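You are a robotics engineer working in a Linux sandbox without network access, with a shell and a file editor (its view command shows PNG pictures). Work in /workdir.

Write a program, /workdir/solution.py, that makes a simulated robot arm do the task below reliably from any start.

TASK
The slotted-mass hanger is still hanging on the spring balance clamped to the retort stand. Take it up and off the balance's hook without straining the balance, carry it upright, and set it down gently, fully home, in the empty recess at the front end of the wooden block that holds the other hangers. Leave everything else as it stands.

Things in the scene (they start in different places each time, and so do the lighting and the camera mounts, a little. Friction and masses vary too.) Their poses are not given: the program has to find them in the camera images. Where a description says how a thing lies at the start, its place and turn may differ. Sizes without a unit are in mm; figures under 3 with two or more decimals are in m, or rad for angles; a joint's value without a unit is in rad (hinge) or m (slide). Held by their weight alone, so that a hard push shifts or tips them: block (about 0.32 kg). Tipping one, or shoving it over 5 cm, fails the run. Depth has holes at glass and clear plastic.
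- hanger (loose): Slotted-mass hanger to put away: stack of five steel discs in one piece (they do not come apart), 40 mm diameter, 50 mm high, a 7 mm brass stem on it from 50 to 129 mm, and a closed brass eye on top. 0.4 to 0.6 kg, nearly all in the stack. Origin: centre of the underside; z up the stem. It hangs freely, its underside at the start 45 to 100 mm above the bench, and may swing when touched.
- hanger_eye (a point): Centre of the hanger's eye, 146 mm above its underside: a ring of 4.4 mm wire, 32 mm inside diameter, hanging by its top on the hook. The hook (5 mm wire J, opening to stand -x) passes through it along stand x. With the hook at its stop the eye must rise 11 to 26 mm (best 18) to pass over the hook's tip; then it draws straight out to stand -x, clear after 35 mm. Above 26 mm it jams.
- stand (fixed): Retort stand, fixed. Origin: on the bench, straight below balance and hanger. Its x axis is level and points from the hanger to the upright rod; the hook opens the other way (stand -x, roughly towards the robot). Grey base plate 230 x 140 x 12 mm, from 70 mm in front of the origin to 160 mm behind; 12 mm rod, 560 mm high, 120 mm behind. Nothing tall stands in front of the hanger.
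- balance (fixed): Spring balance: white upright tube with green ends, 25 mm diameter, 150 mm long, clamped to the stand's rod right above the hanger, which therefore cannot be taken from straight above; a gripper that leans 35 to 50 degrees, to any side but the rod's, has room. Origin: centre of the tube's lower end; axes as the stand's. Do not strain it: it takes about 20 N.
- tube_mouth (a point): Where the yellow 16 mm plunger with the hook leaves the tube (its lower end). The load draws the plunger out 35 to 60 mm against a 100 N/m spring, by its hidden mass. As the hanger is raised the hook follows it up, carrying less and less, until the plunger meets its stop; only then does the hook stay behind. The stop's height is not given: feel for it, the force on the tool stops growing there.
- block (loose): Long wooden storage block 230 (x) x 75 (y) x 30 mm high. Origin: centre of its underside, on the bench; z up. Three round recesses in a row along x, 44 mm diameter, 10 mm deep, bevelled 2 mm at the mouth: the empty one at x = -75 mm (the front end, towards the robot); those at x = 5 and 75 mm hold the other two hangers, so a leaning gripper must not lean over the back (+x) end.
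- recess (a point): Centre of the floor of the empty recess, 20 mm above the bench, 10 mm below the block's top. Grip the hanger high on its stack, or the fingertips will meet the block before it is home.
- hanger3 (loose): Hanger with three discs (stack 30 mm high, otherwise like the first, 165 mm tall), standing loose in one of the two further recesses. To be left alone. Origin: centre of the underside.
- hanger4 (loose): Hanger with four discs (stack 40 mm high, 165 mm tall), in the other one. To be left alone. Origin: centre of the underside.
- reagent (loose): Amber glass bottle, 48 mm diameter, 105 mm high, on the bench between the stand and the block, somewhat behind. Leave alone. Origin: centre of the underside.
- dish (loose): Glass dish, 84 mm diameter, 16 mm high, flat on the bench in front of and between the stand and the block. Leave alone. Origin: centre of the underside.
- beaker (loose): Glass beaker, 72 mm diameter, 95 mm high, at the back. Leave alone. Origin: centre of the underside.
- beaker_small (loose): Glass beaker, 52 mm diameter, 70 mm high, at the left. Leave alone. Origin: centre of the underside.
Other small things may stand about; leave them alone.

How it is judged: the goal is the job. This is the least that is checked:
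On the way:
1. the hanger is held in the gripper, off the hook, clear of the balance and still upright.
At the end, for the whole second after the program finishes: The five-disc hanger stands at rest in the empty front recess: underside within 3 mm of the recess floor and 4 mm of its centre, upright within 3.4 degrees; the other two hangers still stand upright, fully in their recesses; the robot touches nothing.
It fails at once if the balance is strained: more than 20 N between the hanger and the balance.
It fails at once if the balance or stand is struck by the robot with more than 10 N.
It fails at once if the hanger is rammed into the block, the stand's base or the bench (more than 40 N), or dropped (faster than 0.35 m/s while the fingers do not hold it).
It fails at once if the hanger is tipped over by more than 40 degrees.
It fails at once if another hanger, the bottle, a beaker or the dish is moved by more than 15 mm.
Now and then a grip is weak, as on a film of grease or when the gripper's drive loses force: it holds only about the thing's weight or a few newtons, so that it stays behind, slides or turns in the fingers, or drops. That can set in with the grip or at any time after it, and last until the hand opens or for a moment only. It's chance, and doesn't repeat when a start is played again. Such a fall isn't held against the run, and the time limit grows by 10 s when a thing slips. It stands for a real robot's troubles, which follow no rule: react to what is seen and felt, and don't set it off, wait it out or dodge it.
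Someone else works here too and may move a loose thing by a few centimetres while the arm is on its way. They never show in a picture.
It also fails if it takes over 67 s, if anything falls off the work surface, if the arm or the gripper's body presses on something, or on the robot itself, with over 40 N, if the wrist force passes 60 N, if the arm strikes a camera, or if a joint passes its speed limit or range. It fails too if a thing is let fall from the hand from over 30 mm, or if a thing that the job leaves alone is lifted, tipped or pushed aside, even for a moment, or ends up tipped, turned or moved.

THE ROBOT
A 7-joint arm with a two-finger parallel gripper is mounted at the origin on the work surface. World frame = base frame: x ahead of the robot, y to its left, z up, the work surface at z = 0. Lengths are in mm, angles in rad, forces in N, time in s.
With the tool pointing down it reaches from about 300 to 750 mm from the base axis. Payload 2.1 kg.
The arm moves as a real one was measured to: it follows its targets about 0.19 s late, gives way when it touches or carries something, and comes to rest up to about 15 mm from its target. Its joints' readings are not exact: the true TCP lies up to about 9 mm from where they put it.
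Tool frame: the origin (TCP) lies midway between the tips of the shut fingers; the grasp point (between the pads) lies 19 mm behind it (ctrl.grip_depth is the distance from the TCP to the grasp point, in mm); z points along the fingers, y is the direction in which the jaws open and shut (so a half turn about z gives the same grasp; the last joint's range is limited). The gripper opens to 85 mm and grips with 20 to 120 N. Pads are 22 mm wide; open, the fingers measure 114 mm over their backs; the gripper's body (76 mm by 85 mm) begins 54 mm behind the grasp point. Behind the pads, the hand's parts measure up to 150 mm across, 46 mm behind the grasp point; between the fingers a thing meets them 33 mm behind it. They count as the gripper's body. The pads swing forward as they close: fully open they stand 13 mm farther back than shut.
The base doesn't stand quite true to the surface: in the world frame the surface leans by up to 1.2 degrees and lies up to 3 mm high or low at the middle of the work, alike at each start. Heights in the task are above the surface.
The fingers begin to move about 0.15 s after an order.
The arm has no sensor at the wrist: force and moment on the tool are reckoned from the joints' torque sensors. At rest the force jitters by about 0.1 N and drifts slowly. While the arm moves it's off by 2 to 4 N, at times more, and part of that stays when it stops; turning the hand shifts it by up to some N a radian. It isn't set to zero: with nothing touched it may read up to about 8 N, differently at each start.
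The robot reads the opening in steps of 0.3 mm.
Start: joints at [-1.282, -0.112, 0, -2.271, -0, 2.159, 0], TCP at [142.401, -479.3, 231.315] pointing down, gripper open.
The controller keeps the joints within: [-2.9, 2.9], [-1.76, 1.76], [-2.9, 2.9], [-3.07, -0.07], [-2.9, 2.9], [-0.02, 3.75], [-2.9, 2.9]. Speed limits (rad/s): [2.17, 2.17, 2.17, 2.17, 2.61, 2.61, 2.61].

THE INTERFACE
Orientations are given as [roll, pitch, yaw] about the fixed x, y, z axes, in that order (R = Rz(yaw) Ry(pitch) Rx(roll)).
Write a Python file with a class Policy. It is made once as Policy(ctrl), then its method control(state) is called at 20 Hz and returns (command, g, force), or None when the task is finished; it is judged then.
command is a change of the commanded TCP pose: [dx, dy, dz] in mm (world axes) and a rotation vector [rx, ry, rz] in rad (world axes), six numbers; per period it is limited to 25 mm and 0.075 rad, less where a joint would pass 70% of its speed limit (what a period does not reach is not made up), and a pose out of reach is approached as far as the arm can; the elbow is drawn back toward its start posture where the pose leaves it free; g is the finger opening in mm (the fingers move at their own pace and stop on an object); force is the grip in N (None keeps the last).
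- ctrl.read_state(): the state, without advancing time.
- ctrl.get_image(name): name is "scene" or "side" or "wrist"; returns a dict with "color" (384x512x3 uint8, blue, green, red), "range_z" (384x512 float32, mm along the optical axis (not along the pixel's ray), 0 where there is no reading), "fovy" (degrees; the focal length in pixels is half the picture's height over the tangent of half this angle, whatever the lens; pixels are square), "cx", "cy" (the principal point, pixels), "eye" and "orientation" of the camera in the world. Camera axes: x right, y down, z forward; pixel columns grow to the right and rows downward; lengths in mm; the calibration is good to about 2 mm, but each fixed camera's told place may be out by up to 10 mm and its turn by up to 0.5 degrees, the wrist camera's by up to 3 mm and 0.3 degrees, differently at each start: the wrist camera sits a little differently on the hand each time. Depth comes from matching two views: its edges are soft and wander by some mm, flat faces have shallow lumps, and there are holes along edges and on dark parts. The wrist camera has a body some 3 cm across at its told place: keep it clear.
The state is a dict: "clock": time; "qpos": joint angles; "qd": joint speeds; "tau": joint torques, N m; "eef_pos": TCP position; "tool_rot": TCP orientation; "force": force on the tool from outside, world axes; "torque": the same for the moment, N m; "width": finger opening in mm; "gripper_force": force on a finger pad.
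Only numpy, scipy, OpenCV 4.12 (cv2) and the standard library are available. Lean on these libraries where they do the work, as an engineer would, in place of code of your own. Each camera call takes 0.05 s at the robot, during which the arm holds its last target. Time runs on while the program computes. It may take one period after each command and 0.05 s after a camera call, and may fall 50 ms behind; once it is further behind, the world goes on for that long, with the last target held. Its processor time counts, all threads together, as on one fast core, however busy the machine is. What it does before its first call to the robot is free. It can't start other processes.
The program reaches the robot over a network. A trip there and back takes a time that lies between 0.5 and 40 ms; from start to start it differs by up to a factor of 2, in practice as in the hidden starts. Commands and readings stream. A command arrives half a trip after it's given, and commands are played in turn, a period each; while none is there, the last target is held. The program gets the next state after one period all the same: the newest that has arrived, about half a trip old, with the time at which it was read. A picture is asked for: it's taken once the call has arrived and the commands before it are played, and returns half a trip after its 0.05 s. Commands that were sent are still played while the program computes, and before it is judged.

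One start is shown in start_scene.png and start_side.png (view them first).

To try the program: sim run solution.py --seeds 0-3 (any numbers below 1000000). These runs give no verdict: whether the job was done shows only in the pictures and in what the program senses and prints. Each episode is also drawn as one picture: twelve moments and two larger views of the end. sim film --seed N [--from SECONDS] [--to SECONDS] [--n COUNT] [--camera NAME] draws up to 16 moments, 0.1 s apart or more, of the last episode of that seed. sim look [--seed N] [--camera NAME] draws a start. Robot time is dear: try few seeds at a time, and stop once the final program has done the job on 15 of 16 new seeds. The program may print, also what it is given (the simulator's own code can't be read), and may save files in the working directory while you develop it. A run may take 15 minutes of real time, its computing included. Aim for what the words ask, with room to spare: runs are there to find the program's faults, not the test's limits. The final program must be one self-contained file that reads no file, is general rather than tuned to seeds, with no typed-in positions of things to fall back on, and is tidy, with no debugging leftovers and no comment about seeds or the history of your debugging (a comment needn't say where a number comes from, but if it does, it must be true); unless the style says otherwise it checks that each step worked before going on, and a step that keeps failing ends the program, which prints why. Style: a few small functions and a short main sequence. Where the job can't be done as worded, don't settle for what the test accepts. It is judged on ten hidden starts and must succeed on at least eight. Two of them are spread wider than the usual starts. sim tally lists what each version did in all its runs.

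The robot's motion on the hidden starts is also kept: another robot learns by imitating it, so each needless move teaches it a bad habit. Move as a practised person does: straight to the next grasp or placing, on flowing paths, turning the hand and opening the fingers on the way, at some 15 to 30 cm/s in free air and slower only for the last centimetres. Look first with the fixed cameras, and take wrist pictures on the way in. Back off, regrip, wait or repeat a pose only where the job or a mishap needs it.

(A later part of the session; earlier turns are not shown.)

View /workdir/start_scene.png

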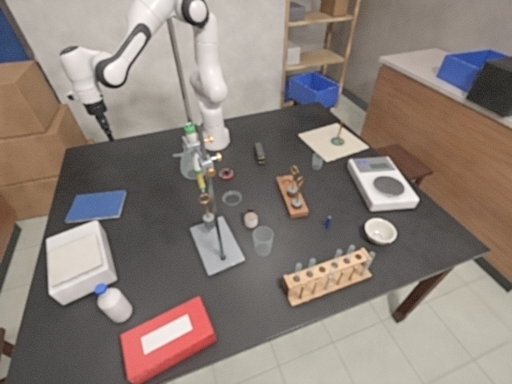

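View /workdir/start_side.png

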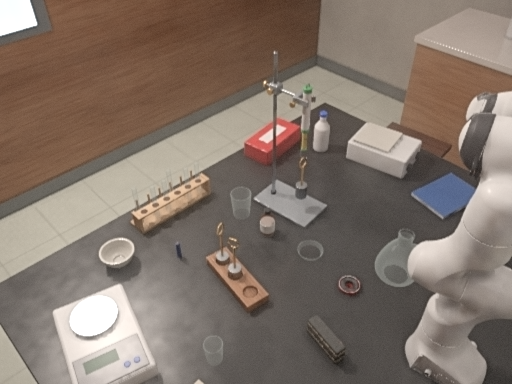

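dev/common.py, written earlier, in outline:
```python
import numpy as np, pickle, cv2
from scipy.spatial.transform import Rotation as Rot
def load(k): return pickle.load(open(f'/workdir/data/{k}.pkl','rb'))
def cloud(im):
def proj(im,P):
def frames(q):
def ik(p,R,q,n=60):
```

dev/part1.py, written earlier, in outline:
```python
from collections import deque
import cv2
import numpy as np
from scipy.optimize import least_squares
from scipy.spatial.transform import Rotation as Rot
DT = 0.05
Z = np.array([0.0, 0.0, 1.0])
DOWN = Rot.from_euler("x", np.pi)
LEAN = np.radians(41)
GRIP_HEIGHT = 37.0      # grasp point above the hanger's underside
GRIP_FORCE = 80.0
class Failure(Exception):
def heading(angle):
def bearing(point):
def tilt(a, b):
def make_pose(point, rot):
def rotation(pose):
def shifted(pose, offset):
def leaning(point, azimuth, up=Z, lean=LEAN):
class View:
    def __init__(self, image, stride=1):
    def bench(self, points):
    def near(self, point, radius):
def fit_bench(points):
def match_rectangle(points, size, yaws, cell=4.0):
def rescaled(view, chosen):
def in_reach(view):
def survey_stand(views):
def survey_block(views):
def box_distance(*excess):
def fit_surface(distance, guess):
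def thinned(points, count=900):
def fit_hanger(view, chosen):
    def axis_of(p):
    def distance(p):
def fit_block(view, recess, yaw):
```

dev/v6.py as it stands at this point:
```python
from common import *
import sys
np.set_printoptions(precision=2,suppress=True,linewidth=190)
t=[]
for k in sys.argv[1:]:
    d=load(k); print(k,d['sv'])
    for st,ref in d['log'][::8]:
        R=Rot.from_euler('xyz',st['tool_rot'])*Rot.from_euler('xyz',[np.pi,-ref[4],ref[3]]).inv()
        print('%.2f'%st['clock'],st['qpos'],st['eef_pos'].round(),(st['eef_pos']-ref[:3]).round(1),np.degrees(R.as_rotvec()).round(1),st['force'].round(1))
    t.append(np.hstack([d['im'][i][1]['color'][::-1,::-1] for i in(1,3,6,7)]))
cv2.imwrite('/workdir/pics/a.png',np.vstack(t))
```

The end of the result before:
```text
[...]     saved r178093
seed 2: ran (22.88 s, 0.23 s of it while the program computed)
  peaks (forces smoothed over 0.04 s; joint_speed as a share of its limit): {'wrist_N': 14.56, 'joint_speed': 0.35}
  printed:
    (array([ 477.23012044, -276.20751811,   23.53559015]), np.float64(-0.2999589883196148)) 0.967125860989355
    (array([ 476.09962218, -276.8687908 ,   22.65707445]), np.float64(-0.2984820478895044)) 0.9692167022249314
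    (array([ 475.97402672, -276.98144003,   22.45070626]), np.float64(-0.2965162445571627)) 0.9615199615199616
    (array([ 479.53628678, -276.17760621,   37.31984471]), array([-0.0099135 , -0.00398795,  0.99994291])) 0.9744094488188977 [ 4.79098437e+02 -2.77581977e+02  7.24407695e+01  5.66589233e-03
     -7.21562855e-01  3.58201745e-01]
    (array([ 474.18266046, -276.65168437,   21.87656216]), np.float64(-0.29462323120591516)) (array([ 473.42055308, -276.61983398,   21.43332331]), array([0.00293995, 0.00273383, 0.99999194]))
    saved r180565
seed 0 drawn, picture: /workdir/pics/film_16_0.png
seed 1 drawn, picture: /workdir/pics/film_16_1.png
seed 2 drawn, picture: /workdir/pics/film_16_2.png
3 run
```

```bash
cd /workdir; cat > dev/plot.py <<'E'
from common import *
def plot(series,w=620,h=300,title=''):
    o=np.full((h,w,3),255,'uint8'); cols=[(0,0,220),(0,150,0),(220,0,0),(0,0,0),(200,0,200),(0,160,220)]
    X=np.concatenate([s[0] for s in series]);Y=np.concatenate([s[1] for s in series])
    x0,x1,y0,y1=X.min(),X.max()+1e-6,Y.min(),Y.max()+1e-6
    fx=lambda x:(35+(x-x0)/(x1-x0)*(w-45)); fy=lambda y:(h-20-(y-y0)/(y1-y0)*(h-40))
    def ticks(a,b):
        s=10**np.floor(np.log10((b-a)/5)); s*= 5 if (b-a)/s>25 else 2 if (b-a)/s>12 else 1
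        return np.arange(np.ceil(a/s)*s,b,s)
    for x in ticks(x0,x1): cv2.line(o,(int(fx(x)),0),(int(fx(x)),h),(225,)*3); cv2.putText(o,'%g'%round(x,3),(int(fx(x))-8,h-4),0,.38,(0,0,0))
    for y in ticks(y0,y1): cv2.line(o,(0,int(fy(y))),(w,int(fy(y))),(225,)*3); cv2.putText(o,'%g'%round(y,3),(0,int(fy(y))+4),0,.38,(0,0,0))
    for (x,y),c in zip(series,cols): cv2.polylines(o,[np.c_[fx(x),fy(y)].astype('i4')],False,c,1,cv2.LINE_AA)
    cv2.putText(o,title,(40,14),0,.45,(0,0,0)); return o
def arrays(d):
    L=d['log']; g=lambda k:np.array([l[0][k] for l in L])
    return g('clock'),np.array([l[1] for l in L]),np.array([l[2] for l in L]),g('force'),g('width'),g('gripper_force'),g('qpos'),g('torque')
E
cat > dev/v10.py <<'E'
from plot import *
import sys
rows=[[],[],[],[],[]]
for k in sys.argv[1:]:
    d=load(k); t,T,P,F,W,G,Q,M=arrays(d); m={n:i for n,i,_ in d['marks']}; print(k,[(n,round(t[i],2)) for n,i in m.items()])
    s=slice(m['lift']-3,m['jam']+6); z=P[s,2]-P[m['lift'],2]
    rows[0].append(plot([(z,F[s,i]-F[m['lift'],i]) for i in range(3)],title=k+' F vs rise'))
    s=slice(m['close']-30,m['carry'])
    rows[1].append(plot([(t[s],F[s,i]) for i in range(3)]+[(t[s],W[s]/10),(t[s],G[s]/10)],title='F,width,grip'))
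    rows[2].append(plot([(t[s],(P-T)[s,i]) for i in range(3)]+[(t[s],(P-T)[s,i]*57.3*3) for i in (3,4,5)],title='err').copy())
    s=slice(m['down']-40,None)
    rows[3].append(plot([(t[s],F[s,i]) for i in range(3)]+[(t[s],W[s]/10)],title='F'))
    rows[4].append(plot([(t[s],np.clip(P[s,i]-T[m['down'],i],-16,8)) for i in range(3)],title='pos'))
cv2.imwrite('/workdir/pics/a.png',np.vstack([np.hstack(r) for r in rows]))
E
python3 dev/v10.py r177870 r178093 r180565
```

View /workdir/pics/a.png

View /workdir/pics/film_16_1.png

```text
r177870 [('close', np.float64(5.78)), ('lift', np.float64(7.12)), ('jam', np.float64(9.87)), ('out', np.float64(10.82)), ('carry', np.float64(12.53)), ('down', np.float64(18.42)), ('open', np.float64(19.68))]
r178093 [('close', np.float64(5.6)), ('lift', np.float64(6.96)), ('jam', np.float64(9.86)), ('out', np.float64(10.86)), ('carry', np.float64(12.59)), ('down', np.float64(17.53)), ('open', np.float64(18.78))]
r180565 [('close', np.float64(6.21)), ('lift', np.float64(7.57)), ('jam', np.float64(9.92)), ('out', np.float64(10.92)), ('carry', np.float64(12.64)), ('down', np.float64(18.4)), ('open', np.float64(19.6))]
```

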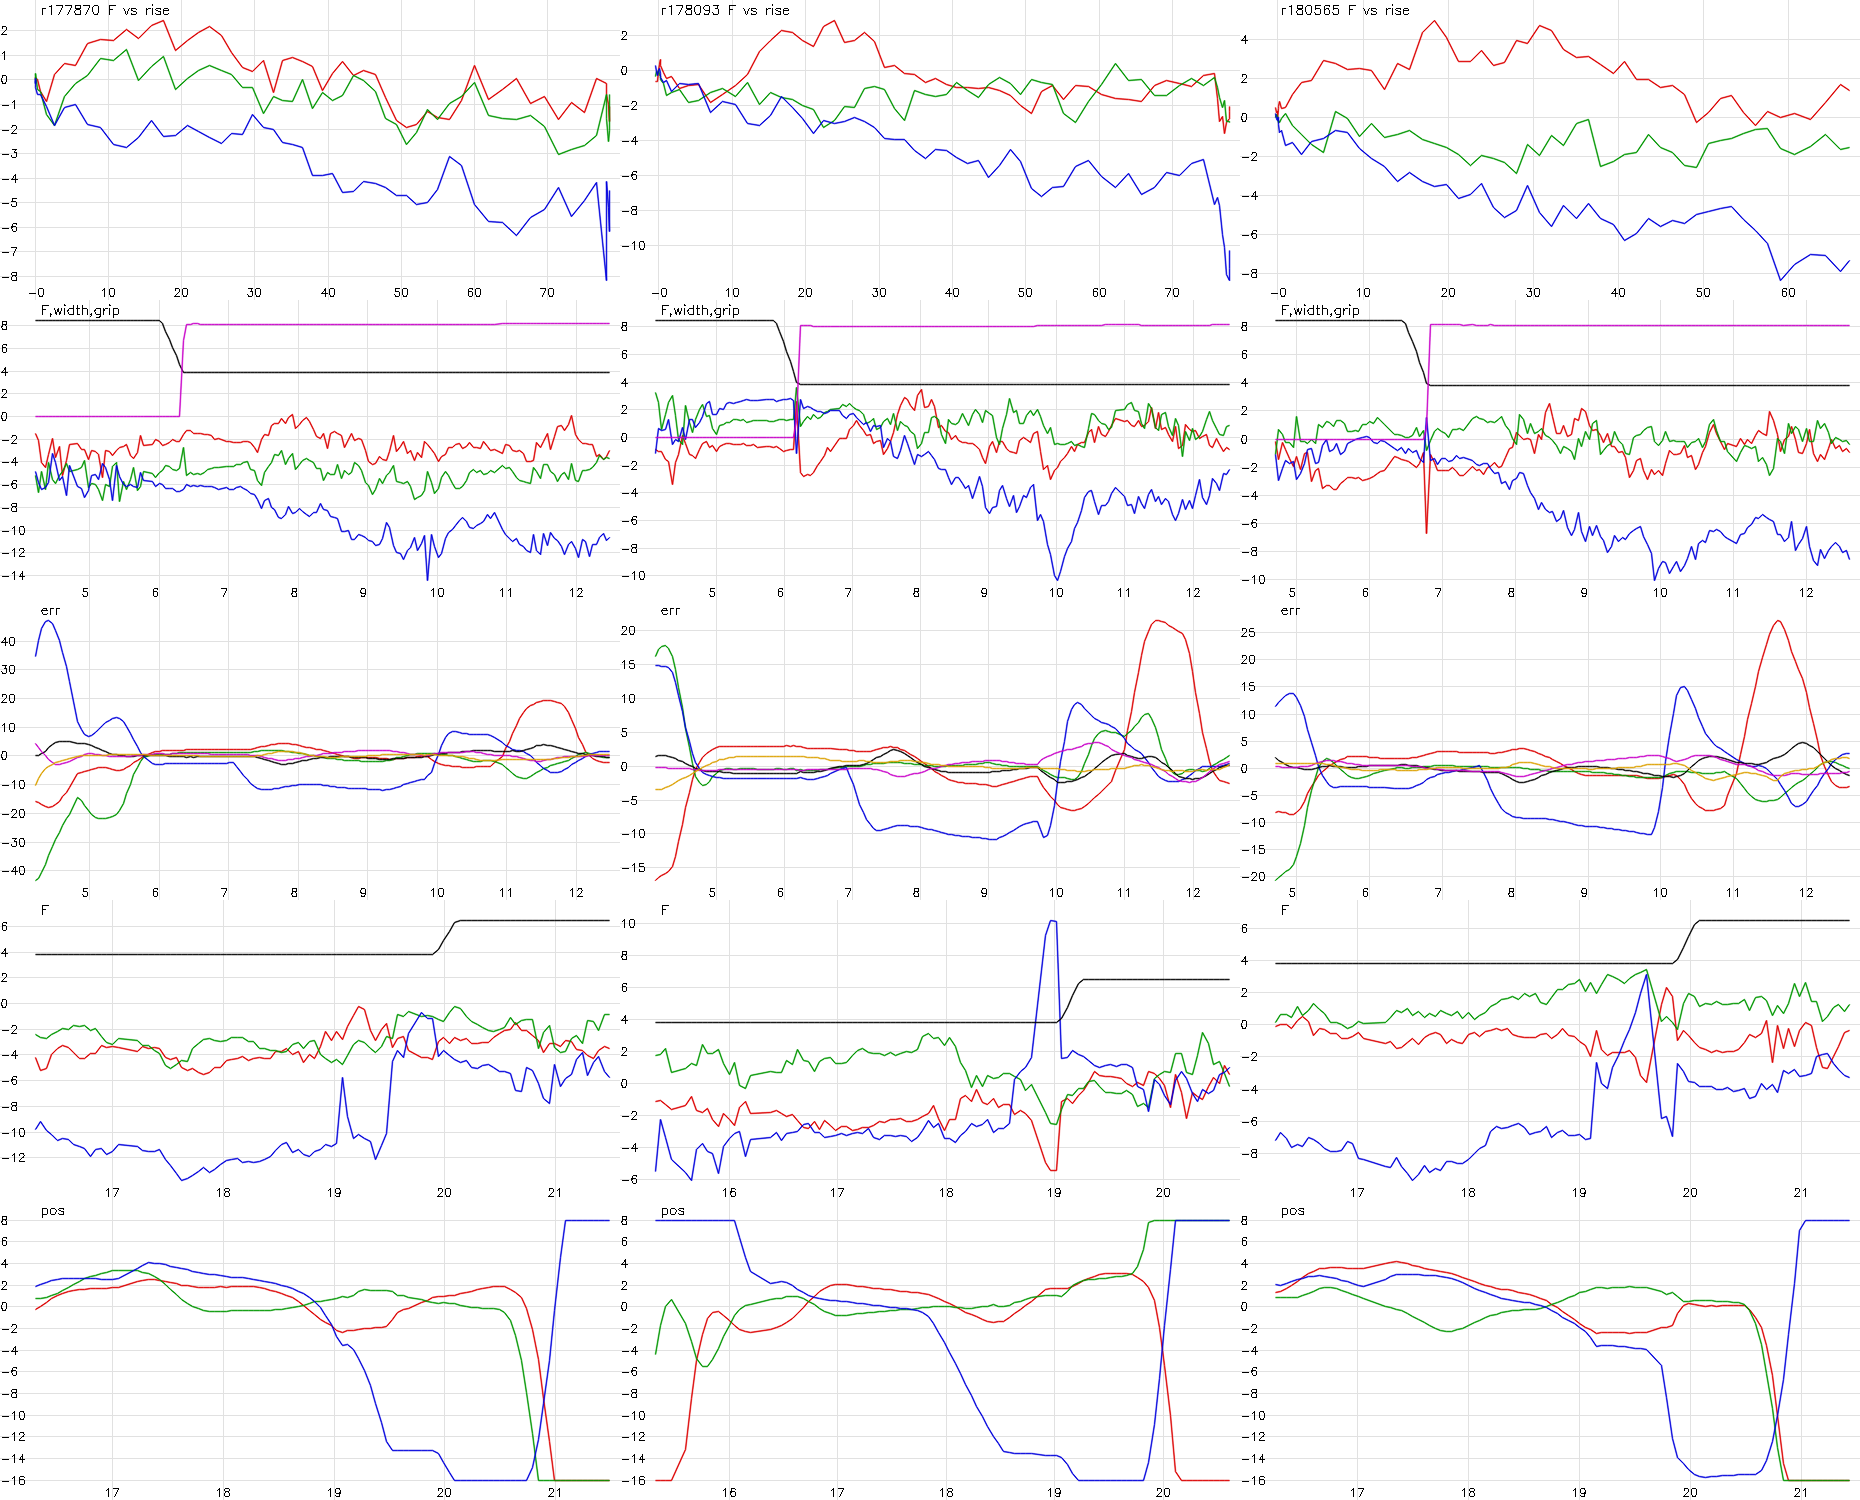

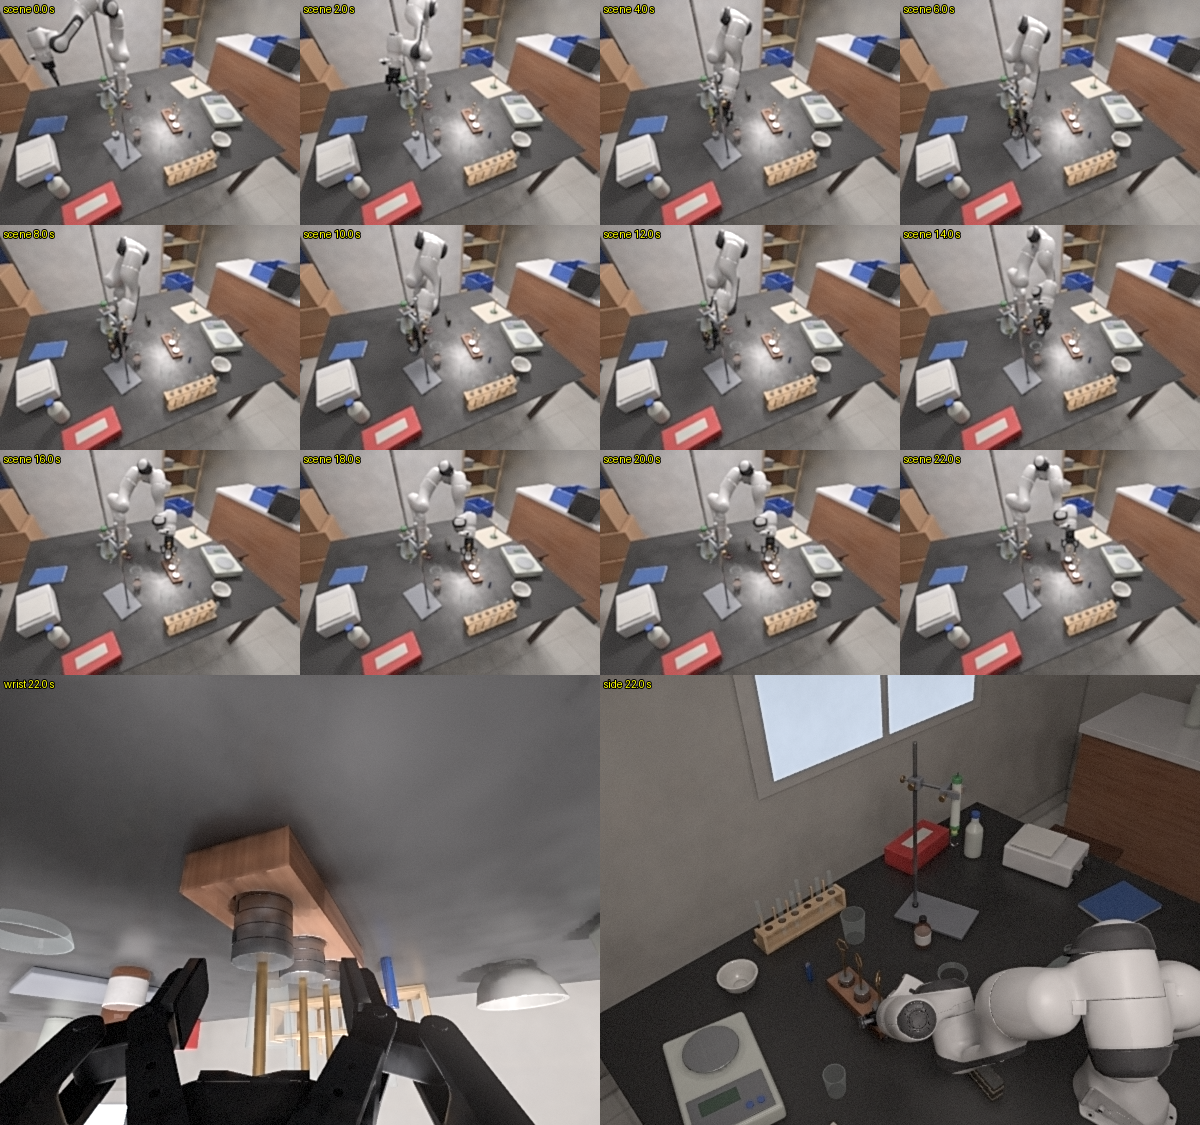

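```bash
cd /workdir; cat > dev/v11.py <<'E'
from plot import *
from part1 import rotation,Z
import sys
np.set_printoptions(precision=4,suppress=True,linewidth=190)
def jac(q,L=280.4-18.7):
    F=np.array(frames(q)); T=F[-1]; tc=T[:3,3]+L*T[:3,2]
    return np.vstack([np.cross(F[:,:3,2],tc-F[:,:3,3]).T,220*F[:,:3,2].T])
rows=[]
for k in sys.argv[1:]:
    d=load(k); t,T,P,F,W,G,Q,M=arrays(d); S=T+np.array([l[3] for l in d['log']]); QD=np.gradient(Q,t,axis=0)
    Js=np.array([jac(q) for q in Q]); m={n:i for n,i,_ in d['marks']}
    load_=np.zeros(len(t)); load_[m['lift']:m['jam']]=np.minimum(1,(P[m['lift']:m['jam'],2]-P[m['lift'],2])/50); load_[m['jam']:m['open']-3]=1
    ok=(t>4.5)&(t<t[m['open']]-.6)
    res=[]
    for dl in(0.05,.08,.11,.14,.17,.2):
      for play in(.0003,.001,.003,.006):
        Sd=np.array([np.interp(t-dl,t,s) for s in S.T]).T
        E=np.array([np.r_[a[:3]-b[:3],220*(rotation(a)*rotation(b).inv()).as_rotvec()] for a,b in zip(Sd,P)])
        z=np.zeros_like(Q)
        for i in range(1,len(t)): z[i]=np.clip(z[i-1]+(Q[i]-Q[i-1])/play,-1,1)
        A=np.concatenate([Js*QD[:,None],Js*z[:,None],Js,np.einsum('tij,tj->ti',Js,Js[:,2])[...,None]*load_[:,None,None]/1e6],2)
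        a=A[ok].reshape(-1,22); c=np.linalg.solve(a.T@a+np.eye(22)*1e-1,a.T@E[ok].ravel()); res.append(((E[ok]-A[ok]@c).std(),dl,play,c,E,A@c))
    r=min(res,key=lambda r:r[0]); print(k,r[:3]); print(r[3][:21].reshape(3,7),r[3][21])
    rows.append(np.hstack([plot([(t[ok],(S-T)[ok,i]*(1 if i<3 else 220)) for i in range(6)],900,title='trim'),plot([(t[ok],(r[4]-r[5])[ok,i]) for i in range(6)],900,title='resid')]))
cv2.imwrite('/workdir/pics/a.png',np.vstack(rows))
t=[]
for k in sys.argv[1:]:
    d=load(k); H=d['marks'][0][2]['H']
    for im in [i[1] for i in d['im'] if i[0]=='side']:
        u,v=proj(im,np.r_[H[:2],300]); t.append(cv2.resize(cv2.getRectSubPix(im['color'],(50,100),(u,v)),None,fx=6,fy=6,interpolation=cv2.INTER_CUBIC))
cv2.imwrite('/workdir/pics/b.png',np.hstack(t))
E
python3 dev/v11.py r177870 r178093 r180565
```

View /workdir/pics/a.png

View /workdir/pics/b.png

```text
r177870 (np.float64(2.266725776869298), 0.2, 0.0003)
[[ 0.0837  0.1363  0.0583  0.1273  0.0979  0.1717  0.1316]
 [ 0.0013  0.0017  0.0017  0.0043  0.0104  0.0054  0.0109]
 [ 0.0369 -0.0152 -0.0321 -0.0081  0.0156 -0.0046 -0.0021]] 24.515480017685054
r178093 (np.float64(2.6115112237501505), 0.2, 0.0003)
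[[ 0.0558  0.1367  0.0523  0.0597  0.1533  0.0263  0.1079]
 [ 0.0042  0.0077  0.0023  0.0074 -0.0034  0.0134  0.0036]
 [-0.01   -0.0001  0.0034  0.004  -0.0344  0.0116  0.021 ]] 29.67293343464236
r180565 (np.float64(2.2538746482306657), 0.2, 0.0003)
[[ 0.0796  0.1478  0.0575  0.1335  0.101   0.1991  0.1452]
 [ 0.002   0.003   0.004   0.0051  0.0147  0.0067  0.012 ]
 [ 0.0366 -0.0166 -0.0344 -0.0099  0.0115 -0.0056 -0.0022]] 24.99703512786396
```

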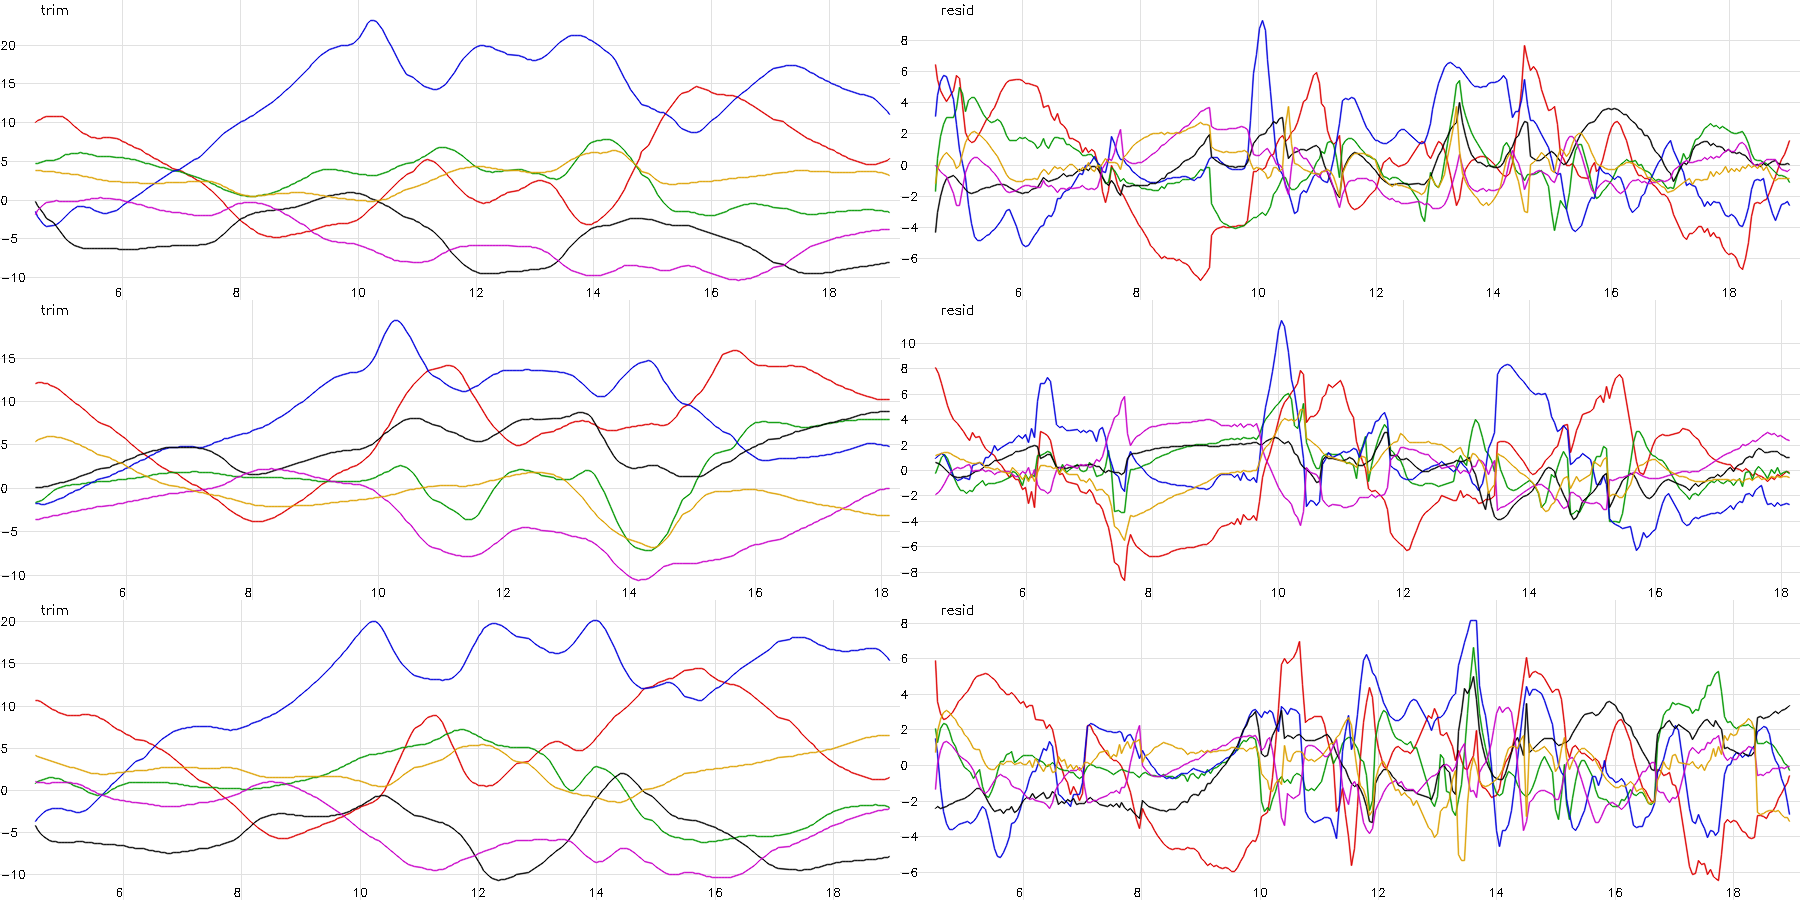

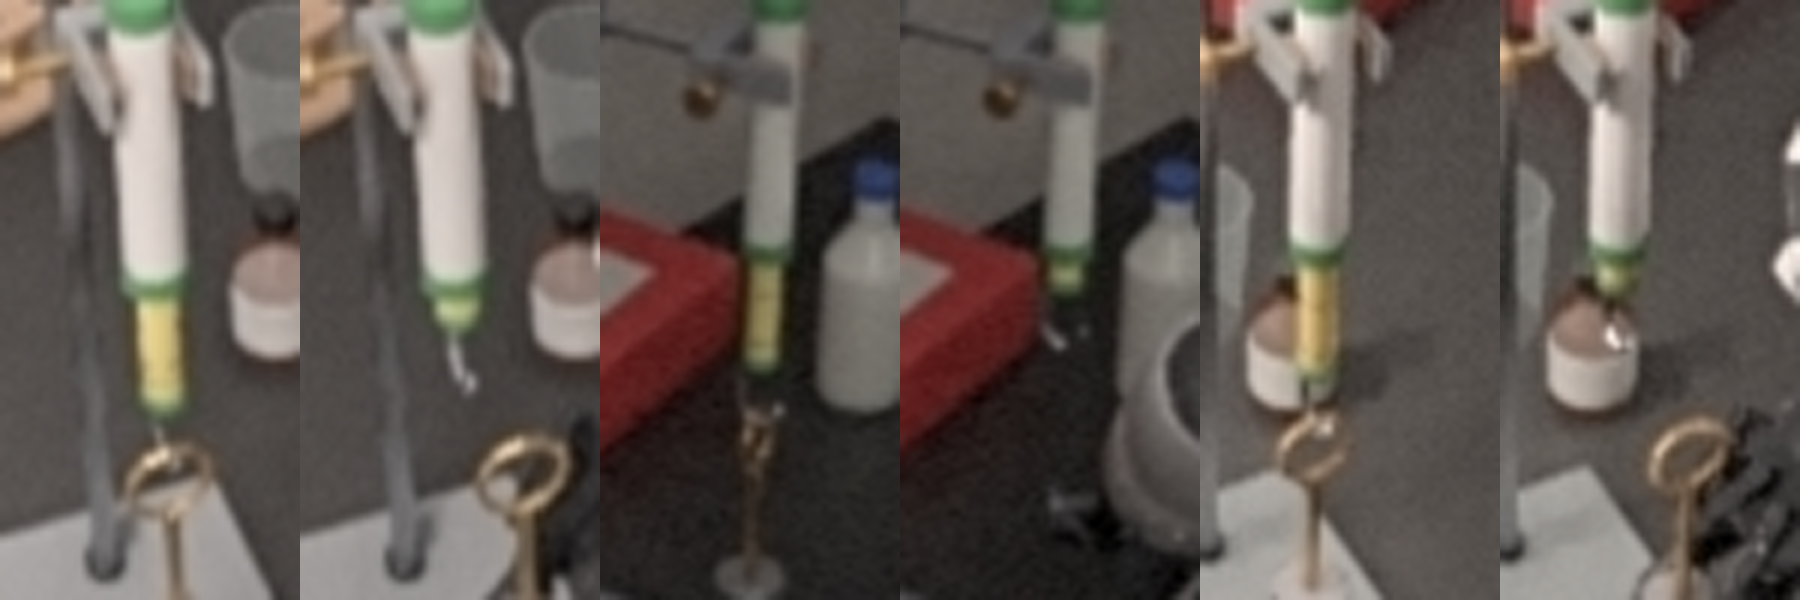

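```bash
cd /workdir; cat > dev/v12.py <<'E'
from plot import *
from part1 import rotation,Z
from scipy.optimize import least_squares
import sys
np.set_printoptions(precision=3,suppress=True,linewidth=190)
def jac(q,L=280.4-18.7):
    F=np.array(frames(q)); T=F[-1]; tc=T[:3,3]+L*T[:3,2]
    return np.vstack([np.cross(F[:,:3,2],tc-F[:,:3,3]).T/1000,F[:,:3,2].T])
SC=np.array([1000,1000,1000,220,220,220.])
rows=[]
for k in sys.argv[1:]:
    d=load(k); t,T,P,F,W,G,Q,M=arrays(d); S=T+np.array([l[3] for l in d['log']]); QD=np.gradient(Q,t,axis=0); QDD=np.gradient(QD,t,axis=0)
    Js=np.array([jac(q) for q in Q]); m={n:i for n,i,_ in d['marks']}
    load_=np.zeros(len(t)); load_[m['lift']:m['jam']]=np.minimum(1,(P[m['lift']:m['jam'],2]-P[m['lift'],2])/50); load_[m['jam']:m['open']-3]=1
    ok=(t>4.5)&(t<t[m['down']]+.4)&(abs(t-t[m['jam']]-.15)>.35)
    res=[]
    for Lk in (107,280):
     Jk=np.array([jac(q,Lk) for q in Q])
     for kx in(400,750):
      K=np.einsum('tij,i,tik->tjk',Jk,[kx]*3+[15]*3,Jk)+np.diag([40,30,50,25,35,25,10]); C=SC[:,None]*Js@np.linalg.inv(K)
      for dl in(.08,.11,.14,.17,.2):
       Sd=np.array([np.interp(t-dl,t,s) for s in S.T]).T
       E=np.array([np.r_[a[:3]-b[:3],220*(rotation(a)*rotation(b).inv()).as_rotvec()] for a,b in zip(Sd,P)])
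       for eps in(.003,.01,.02,.05):
        z=np.tanh(QD/eps); V=np.einsum('tij,tj->ti',Js,QD)*SC
        A=np.concatenate([C*QD[:,None],C*z[:,None],C,np.einsum('tij,tj->ti',C,Js[:,2])[...,None]*load_[:,None,None],V[...,None],np.gradient(V,t,axis=0)[...,None],np.tile(np.eye(6),(len(t),1,1))],2)
        n=A.shape[2];a=A[ok].reshape(-1,n); c=np.linalg.solve(a.T@a+np.eye(n)*1e-1,a.T@E[ok].ravel()); res.append(((E[ok]-A[ok]@c).std(),(Lk,kx,dl,eps),0,c,E,A@c))
    r=min(res,key=lambda r:r[0]); print(k,r[:3]); print(r[3][:21].reshape(3,7),r[3][21:])
    rows.append(plot([(t[ok],(r[4]-r[5])[ok,i]) for i in range(6)],1200,title='resid'))
cv2.imwrite('/workdir/pics/a.png',np.vstack(rows))
E
python3 dev/v12.py r177870 r178093 r180565
cat > dev/v13.py <<'E'
from plot import *
from part1 import *
import sys
def prof(im,S):
    eye=im['eye']; d=heading(bearing(S-eye)); side=np.cross(Z,d)
    z,l=np.mgrid[230:420:1.,-40:41:1.]
    uv=proj(im,np.r_[S[:2],0]+z[...,None]*Z+l[...,None]*side).astype('f4')
    o=cv2.remap(im['color'].astype('f4'),uv[...,0],uv[...,1],cv2.INTER_CUBIC)
    b,g,r=cv2.split(o); y=np.minimum(r,g)-b-np.maximum(r-g,0)
    _,_,_,(c,k)=cv2.minMaxLoc(cv2.blur(y,(9,35)))
    return o,y[:,c-3:c+4].mean(1),o[:,c-3:c+4].mean(1),k
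rows=[]
for k in sys.argv[1:]:
    d=load(k); H=d['marks'][0][2]['H']; r=[]
    for im in [i[1] for i in d['im'] if i[0]=='side']:
        o,y,c,kk=prof(im,H); z=np.arange(230,420.)
        r+=[cv2.resize(np.clip(o[::-1],0,255).astype('uint8'),(128,300)),plot([(z,c[:,2]),(z,c[:,1]),(z,c[:,0]),(z,y)],760,title=str(H.round()))]
    rows.append(np.hstack(r))
cv2.imwrite('/workdir/pics/b.png',np.vstack(rows))
E
python3 dev/v13.py r177870 r178093 r180565
```

View /workdir/pics/b.png

```text
r177870 (np.float64(1.0429237568606509), (107, 750, 0.17, 0.003), 0)
[[-1.744  5.213 -1.043  1.15   0.468 -1.592  0.437]
 [ 1.2    1.102  1.071  1.138  0.742  0.659  0.195]
 [ 1.437  0.227 -0.344  1.353  0.029 -0.658 -0.401]] [ 7.646  0.079  0.007 -1.329 -1.142  4.42  -1.291 -0.89  -3.732]
r178093 (np.float64(1.2182323799966308), (107, 750, 0.17, 0.003), 0)
[[ 1.587  4.48   1.073 -0.545  4.942 -0.619  0.433]
 [ 0.953  1.044  0.818  1.166  0.667  0.742  0.251]
 [-1.303  0.552  0.236  1.435 -1.036  0.615 -1.296]] [ 6.434  0.078  0.008  0.062  0.851  0.267  4.607 -5.123 -9.148]
r180565 (np.float64(1.2384881662198375), (107, 750, 0.17, 0.003), 0)
[[ 3.415  4.908 -0.381  1.433 -0.507 -0.325 -0.235]
 [ 1.181  0.995  0.94   1.422  0.86   0.552  0.268]
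 [ 0.945 -0.154  0.427  1.19   0.454 -0.252 -0.438]] [ 7.776  0.085  0.01  -1.856 -0.217  3.952 -0.645  0.558 -2.216]
```

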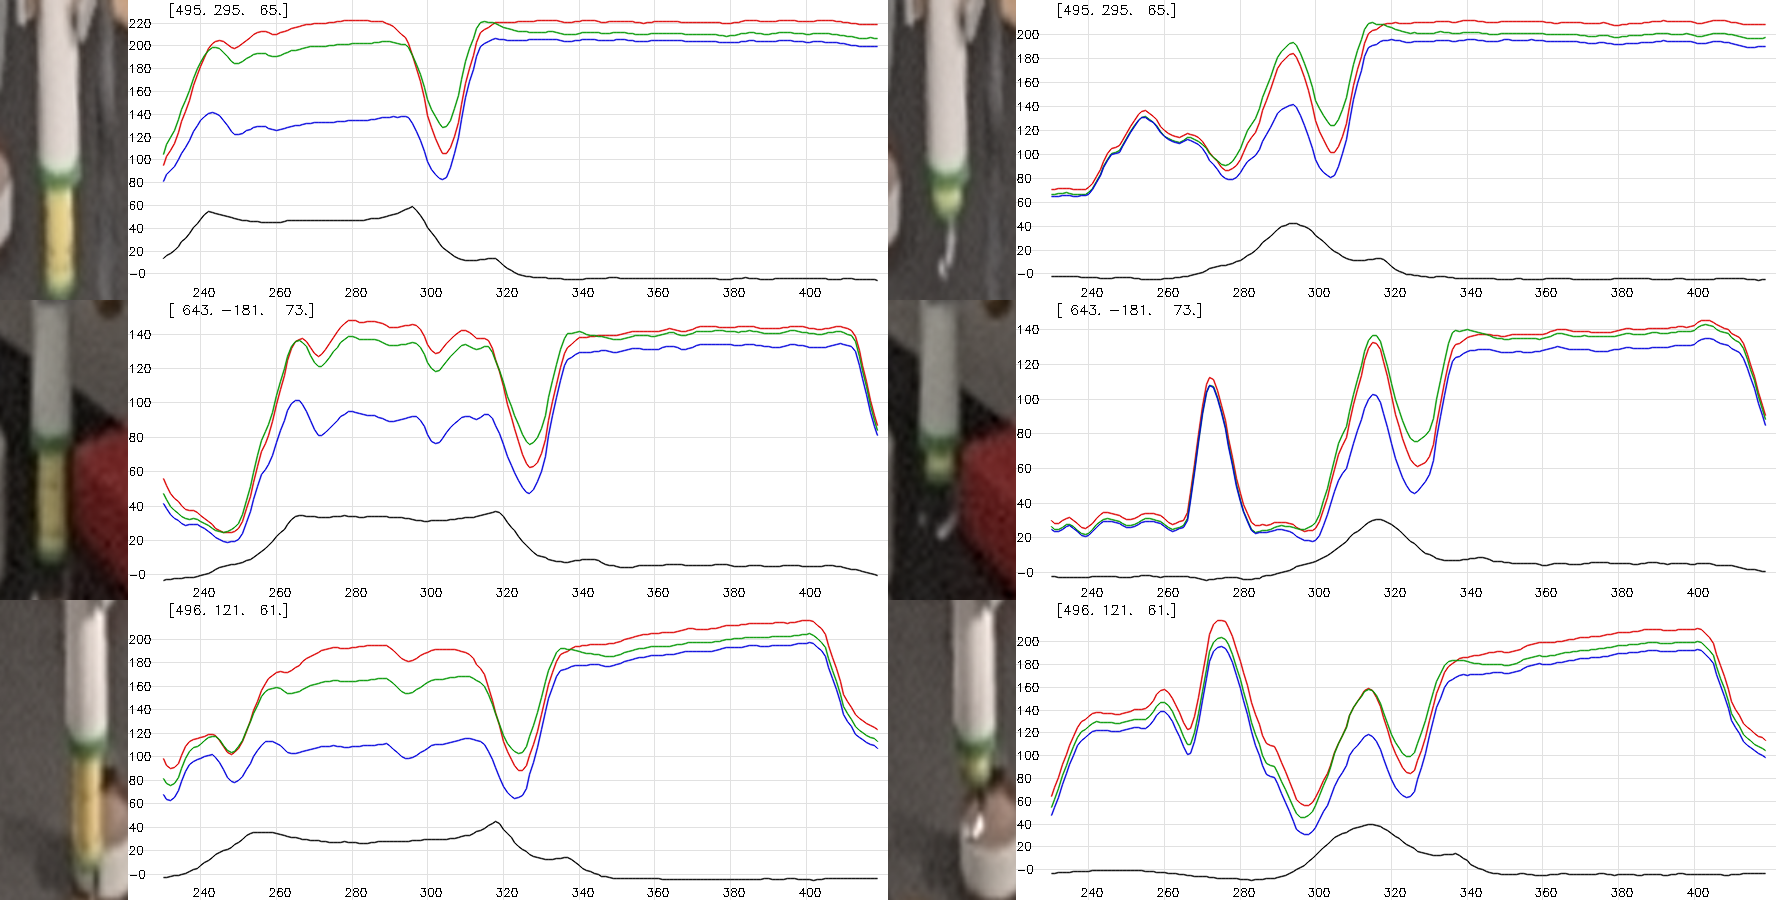

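```bash
cd /workdir; cat > dev/part2.py <<'E'


# -------------------------------------------------------------------- motion

LINKS = [(0, 333, 0), (0, 0, -1), (0, 316, 1), (82.5, 0, 1), (-82.5, 384, -1), (0, 0, 1), (88, 107, 1)]
JOINT_STIFFNESS = np.diag([40, 30, 50, 25, 35, 25, 10.0])       # N m / rad
FLANGE_STIFFNESS = np.diag([750, 750, 750, 15, 15, 15.0])       # N / m and N m / rad
JOINT_FRICTION = np.array([1.0, 0.95, 0.85, 1.1, 0.65, 0.55, 0.22])   # N m


def jacobians(q, point):
    """Jacobians (m, rad) at the flange and at a point on the hand. LINKS: a, d, quarter twists."""
    origin, frame, origins, axes = np.zeros(3), np.eye(3), [], []
    for (a, d, twist), angle in zip(LINKS, q):
        origin = origin + a * frame[:, 0]
        frame = frame @ Rot.from_euler("XZ", [twist * np.pi / 2, angle]).as_matrix()
        origin = origin + d * frame[:, 2]
        origins.append(origin)
        axes.append(frame[:, 2])
    return [np.hstack([np.cross(axes, p - np.array(origins)) / 1000, axes]).T for p in (origin, point)]


def difference(a, b):
    """The displacement and rotation vector from pose b to pose a."""
    return np.r_[a[:3] - b[:3], (rotation(a) * rotation(b).inv()).as_rotvec()]


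class Arm:
    """Streams smooth moves; they are generators that yield one command per control period.

    The arm is soft, so each command leads the target by the give that joint friction
    and the load will cause, and an integrator trims what error remains.
    """
    SCALE = np.array([1, 1, 1, 220, 220, 220.0])    # mm of path that a unit of each coordinate counts for
    METRES = np.array([1e-3, 1e-3, 1e-3, 1, 1, 1])
    ACCELERATION = 550.0
    LAG = 0.26
    KI, KV, EPS = 0.12, 4.0, 0.02

    def __init__(self, ctrl, state):
        self.ctrl = ctrl
        self.sense(state)
        self.target, self.sent = self.pose.copy(), self.pose.copy()
        self.velocity, self.trim, self.lead = np.zeros((3, 6))
        self.history = deque([(state["clock"], self.target)], 20)
        self.opening, self.load, self.trimming = 85.0, 0.0, True

    def sense(self, state):
        rot = Rot.from_euler("xyz", state["tool_rot"])
        self.pose = make_pose(state["eef_pos"] - self.ctrl.grip_depth * rot.apply(Z), rot)
        self.state, self.force = state, np.asarray(state["force"])

    def error(self):
        """How far the hand is from where the targets, followed LAG late, should have it."""
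        times, poses = map(np.array, zip(*self.history))
        due = np.array([np.interp(self.state["clock"] - self.LAG, times, p) for p in poses.T])
        return np.clip(difference(due, self.pose) * self.SCALE, -6, 6) / self.SCALE

    def give(self, twist):
        """The arm's deflection by its load and by joint friction while it moves with this twist."""
        flange, hand = jacobians(self.state["qpos"], self.pose[:3])
        speeds = np.linalg.pinv(hand) @ (twist * self.METRES)
        torques = JOINT_FRICTION * np.tanh(speeds / self.EPS) + self.load * hand[2]
        return hand @ np.linalg.solve(JOINT_STIFFNESS + flange.T @ FLANGE_STIFFNESS @ flange, torques) / self.METRES

    def step(self, velocity):
        """Advance the target by one period, changing its velocity smoothly toward the given one."""
        change = velocity - self.velocity
        self.velocity += change * min(1, self.ACCELERATION * DT / (np.linalg.norm(change) + 1e-9))
        before, self.target = self.target, self.target + self.velocity * DT / self.SCALE
        self.history.append((self.state["clock"], self.target))
        error = self.error() * self.trimming
        self.trim += self.KI * error
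        self.lead += 0.6 * (self.give(difference(self.target, before) / DT + self.KV * error) - self.lead)
        offset = self.trim + self.lead
        rot = Rot.from_rotvec(offset[3:]) * rotation(self.target)
        before, self.sent = self.sent, make_pose(self.target[:3] + offset[:3], rot)
        command = difference(self.sent, before)
        command[:3] += self.ctrl.grip_depth * (rot.apply(Z) - rotation(before).apply(Z))
        return command, self.opening, GRIP_FORCE

    def toward(self, goal, speed):
        gap = (goal - self.target) * self.SCALE
        length = np.linalg.norm(gap) + 1e-9
        return self.step(gap / length * min(speed, np.sqrt(1.2 * self.ACCELERATION * length), length / (2 * DT)))

    def distance(self, goal):
        return np.linalg.norm((goal - self.target) * self.SCALE)

    def move(self, goal, speed=260, within=0.5):
        """Head for goal; with a large `within` the next move rounds the corner without stopping."""
        while self.distance(goal) > within:
            yield self.toward(goal, speed)

    def wait(self, seconds):
        for _ in range(round(seconds / DT)):
            yield self.step(np.zeros(6))
E
cat dev/part1.py dev/part2.py > dev/lib.py
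cat > dev/plant.py <<'E'
from common import *
def jac(q,L):
    F=np.array(frames(q)); T=F[-1]; tc=T[:3,3]+L*T[:3,2]
    return np.vstack([np.cross(F[:,:3,2],tc-F[:,:3,3]).T/1000,F[:,:3,2].T]),tc,T[:3,:3]
class Plant:
    grip_depth=18.7
    def __init__(s,q,fs=1,delay=3,seed=0,dyn=True):
        r=np.random.default_rng(seed); s.dyn=dyn
        s.q=q.copy(); s.qc=q.copy(); s.qd=np.zeros(7); s.t=0; s.Q=[q.copy()]*delay; s.load=0
        s.f=np.array([1.1,1.05,.95,1.2,.75,.65,.24])*fs*r.uniform(.85,1.15,7); s.b=r.normal(0,.5,7)*s.f
    def state(s):
        _,p,R=jac(s.q,280.4)
        return dict(clock=s.t,qpos=s.q.copy(),eef_pos=p,tool_rot=Rot.from_matrix(R).as_euler('xyz'),force=np.zeros(3),width=40,gripper_force=80)
    def step(s,c):
        J,p,R=jac(s.qc,280.4); p=p+c[:3]; R=Rot.from_rotvec(c[3:]).as_matrix()@R; q0=s.qc
        for it in range(3):
            J,p1,R1=jac(s.qc,280.4); Ji=np.linalg.pinv(J)
            s.qc=s.qc+Ji@np.r_[(p-p1)/1000,Rot.from_matrix(R@R1.T).as_rotvec()]+(it==0)*.027*(np.eye(7)-Ji@J)[:,2]*-s.qc[2]
        s.Q.append(s.qc); a=s.Q.pop(0); b=s.Q[0]; s.t+=.05
        if not s.dyn: s.q=s.qc.copy(); return
        Jf=jac(s.q,107)[0]; K=Jf.T@np.diag([750]*3+[15]*3)@Jf+np.diag([40,30,50,25,35,25,10]); M=.008*K; D=.11*K; Jh=jac(s.q,262)[0]
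        h=.005; A=M/h+D
        for i in range(10):
            rhs=M@s.qd/h+K@(a+(b-a)*(i+1)/10-s.q)+s.b-s.load*Jh[2]; v=s.qd.copy()
            for _ in range(6):
                for j in range(7):
                    r=rhs[j]-A[j]@v+A[j,j]*v[j]; v[j]=np.sign(r)*max(abs(r)-s.f[j],0)/A[j,j]
            s.qd=v; s.q=s.q+h*v
E
cat > dev/t1.py <<'E'
from plant import *
from plot import plot
import lib; from lib import *
from multiprocessing import Pool
def trial(a):
    (Arm.KI,Arm.KV,Arm.EPS,ff),seed=a; lib.JOINT_FRICTION=ff*np.array([1.1,1.05,.95,1.2,.75,.65,.24])
    S=np.array([[500,-200,100.],[620,150,100],[480,280,60]][seed%3]); sg=[-1,1,-1][seed%3]; az=bearing(S)+sg*.87
    p0=leaning(S-100*heading(az)+90*Z,az); q=np.array([bearing(S),.2,0,-2.4,sg*1.3,2.4,-sg*2.3]); 
    pl=Plant(q,[.8,1,1.2,1][seed%4],3,seed,False)
    for i in range(60):
        _,p,R=jac(pl.qc,280.4-18.7); pl.step(.3*np.r_[p0[:3]-p,(rotation(p0)*Rot.from_matrix(R).inv()).as_rotvec()])
    pl.dyn=True; arm=Arm(pl,pl.state()); E=[];tag=[0]; g=leaning(S,az)
    def seq():
        yield from arm.wait(1)
        yield from arm.move(shifted(g,-55*heading(az)+30*Z),within=15); yield from arm.move(g,100); yield from arm.wait(.3); tag[0]=1
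        yield from arm.wait(.6); tag[0]=2; top=shifted(g,68*Z)
        while arm.distance(top)>.5:
            arm.load=np.clip((arm.target[2]-g[2])/10,0,5); pl.load=np.clip((arm.pose[2]-g[2])/10,0,5); yield arm.toward(top,60)
        yield from arm.move(shifted(top,[-45,0,0]),70,within=5); tag[0]=0
        yield from arm.move(shifted(g,[-30,-sg*100,60]),within=30)
        yield from arm.move(shifted(g,[0,-sg*130,10]),120,within=8);yield from arm.move(shifted(g,[0,-sg*130,-12]),40,within=3); tag[0]=3
        yield from arm.move(shifted(g,[0,-sg*130,-30]),25); yield from arm.wait(.3)
    for c in seq():
        pl.step(c[0]); arm.sense(pl.state()); E.append(np.r_[tag[0],arm.error()[:3]])
    E=np.array(E); n=np.linalg.norm(E[:,1:],axis=1)
    return [n[E[:,0]==1].max(),abs(E[E[:,0]==2,1:3]).max(),abs(E[E[:,0]==2,3][-18:]).max(),np.linalg.norm(E[E[:,0]==3,1:3],axis=1).max()]
if __name__=='__main__':
  with Pool(4) as P:
    for c in[(.1,0,.02,0),(.18,0,.02,0),(.1,0,.02,.9),(.1,4,.02,.9),(.1,2,.01,.9),(.1,4,.01,.9),(.15,4,.02,.9),(.15,4,.02,.7),(.06,4,.02,.9),(.1,8,.02,.9),(.1,4,.04,.9),(.15,2,.01,.8)]:
        r=np.array(P.map(trial,[(c,s) for s in range(8)])); print(c,r.mean(0).round(1),r.max(0).round(1))
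E
export OMP_NUM_THREADS=1 OPENBLAS_NUM_THREADS=1; time python3 dev/t1.py
```

```text
(0.1, 0, 0.02, 0) [0.9 6.  1.4 3.3] [1.1 6.  2.2 4.4]
(0.18, 0, 0.02, 0) [0.9 6.  1.  2.6] [1.2 6.  1.6 4.1]
(0.1, 0, 0.02, 0.9) [0.9 3.  0.8 1.5] [1.1 4.9 1.3 2. ]
(0.1, 4, 0.02, 0.9) [0.8 2.8 0.9 1.3] [0.9 4.9 1.  1.9]
(0.1, 2, 0.01, 0.9) [0.4 2.3 0.7 1.1] [0.5 4.  0.9 1.8]
(0.1, 4, 0.01, 0.9) [0.4 2.2 0.8 1.1] [0.5 4.1 0.9 2.1]
(0.15, 4, 0.02, 0.9) [0.9 3.2 1.1 1.2] [1.  5.6 1.3 2. ]
(0.15, 4, 0.02, 0.7) [0.8 4.7 1.  1.4] [1.  6.  1.5 2.1]
(0.06, 4, 0.02, 0.9) [0.8 2.5 0.7 1.4] [1.  4.4 1.  2. ]
(0.1, 8, 0.02, 0.9) [0.8 2.7 0.9 1.3] [0.9 5.2 1.  2.1]
(0.1, 4, 0.04, 0.9) [1.7 4.4 1.  1.6] [1.8 6.  1.6 2. ]
(0.15, 2, 0.01, 0.8) [0.5 3.3 0.9 1.2] [0.6 6.  1.2 1.9]

real	0m12.105s
user	0m44.277s
sys	0m0.075s
```

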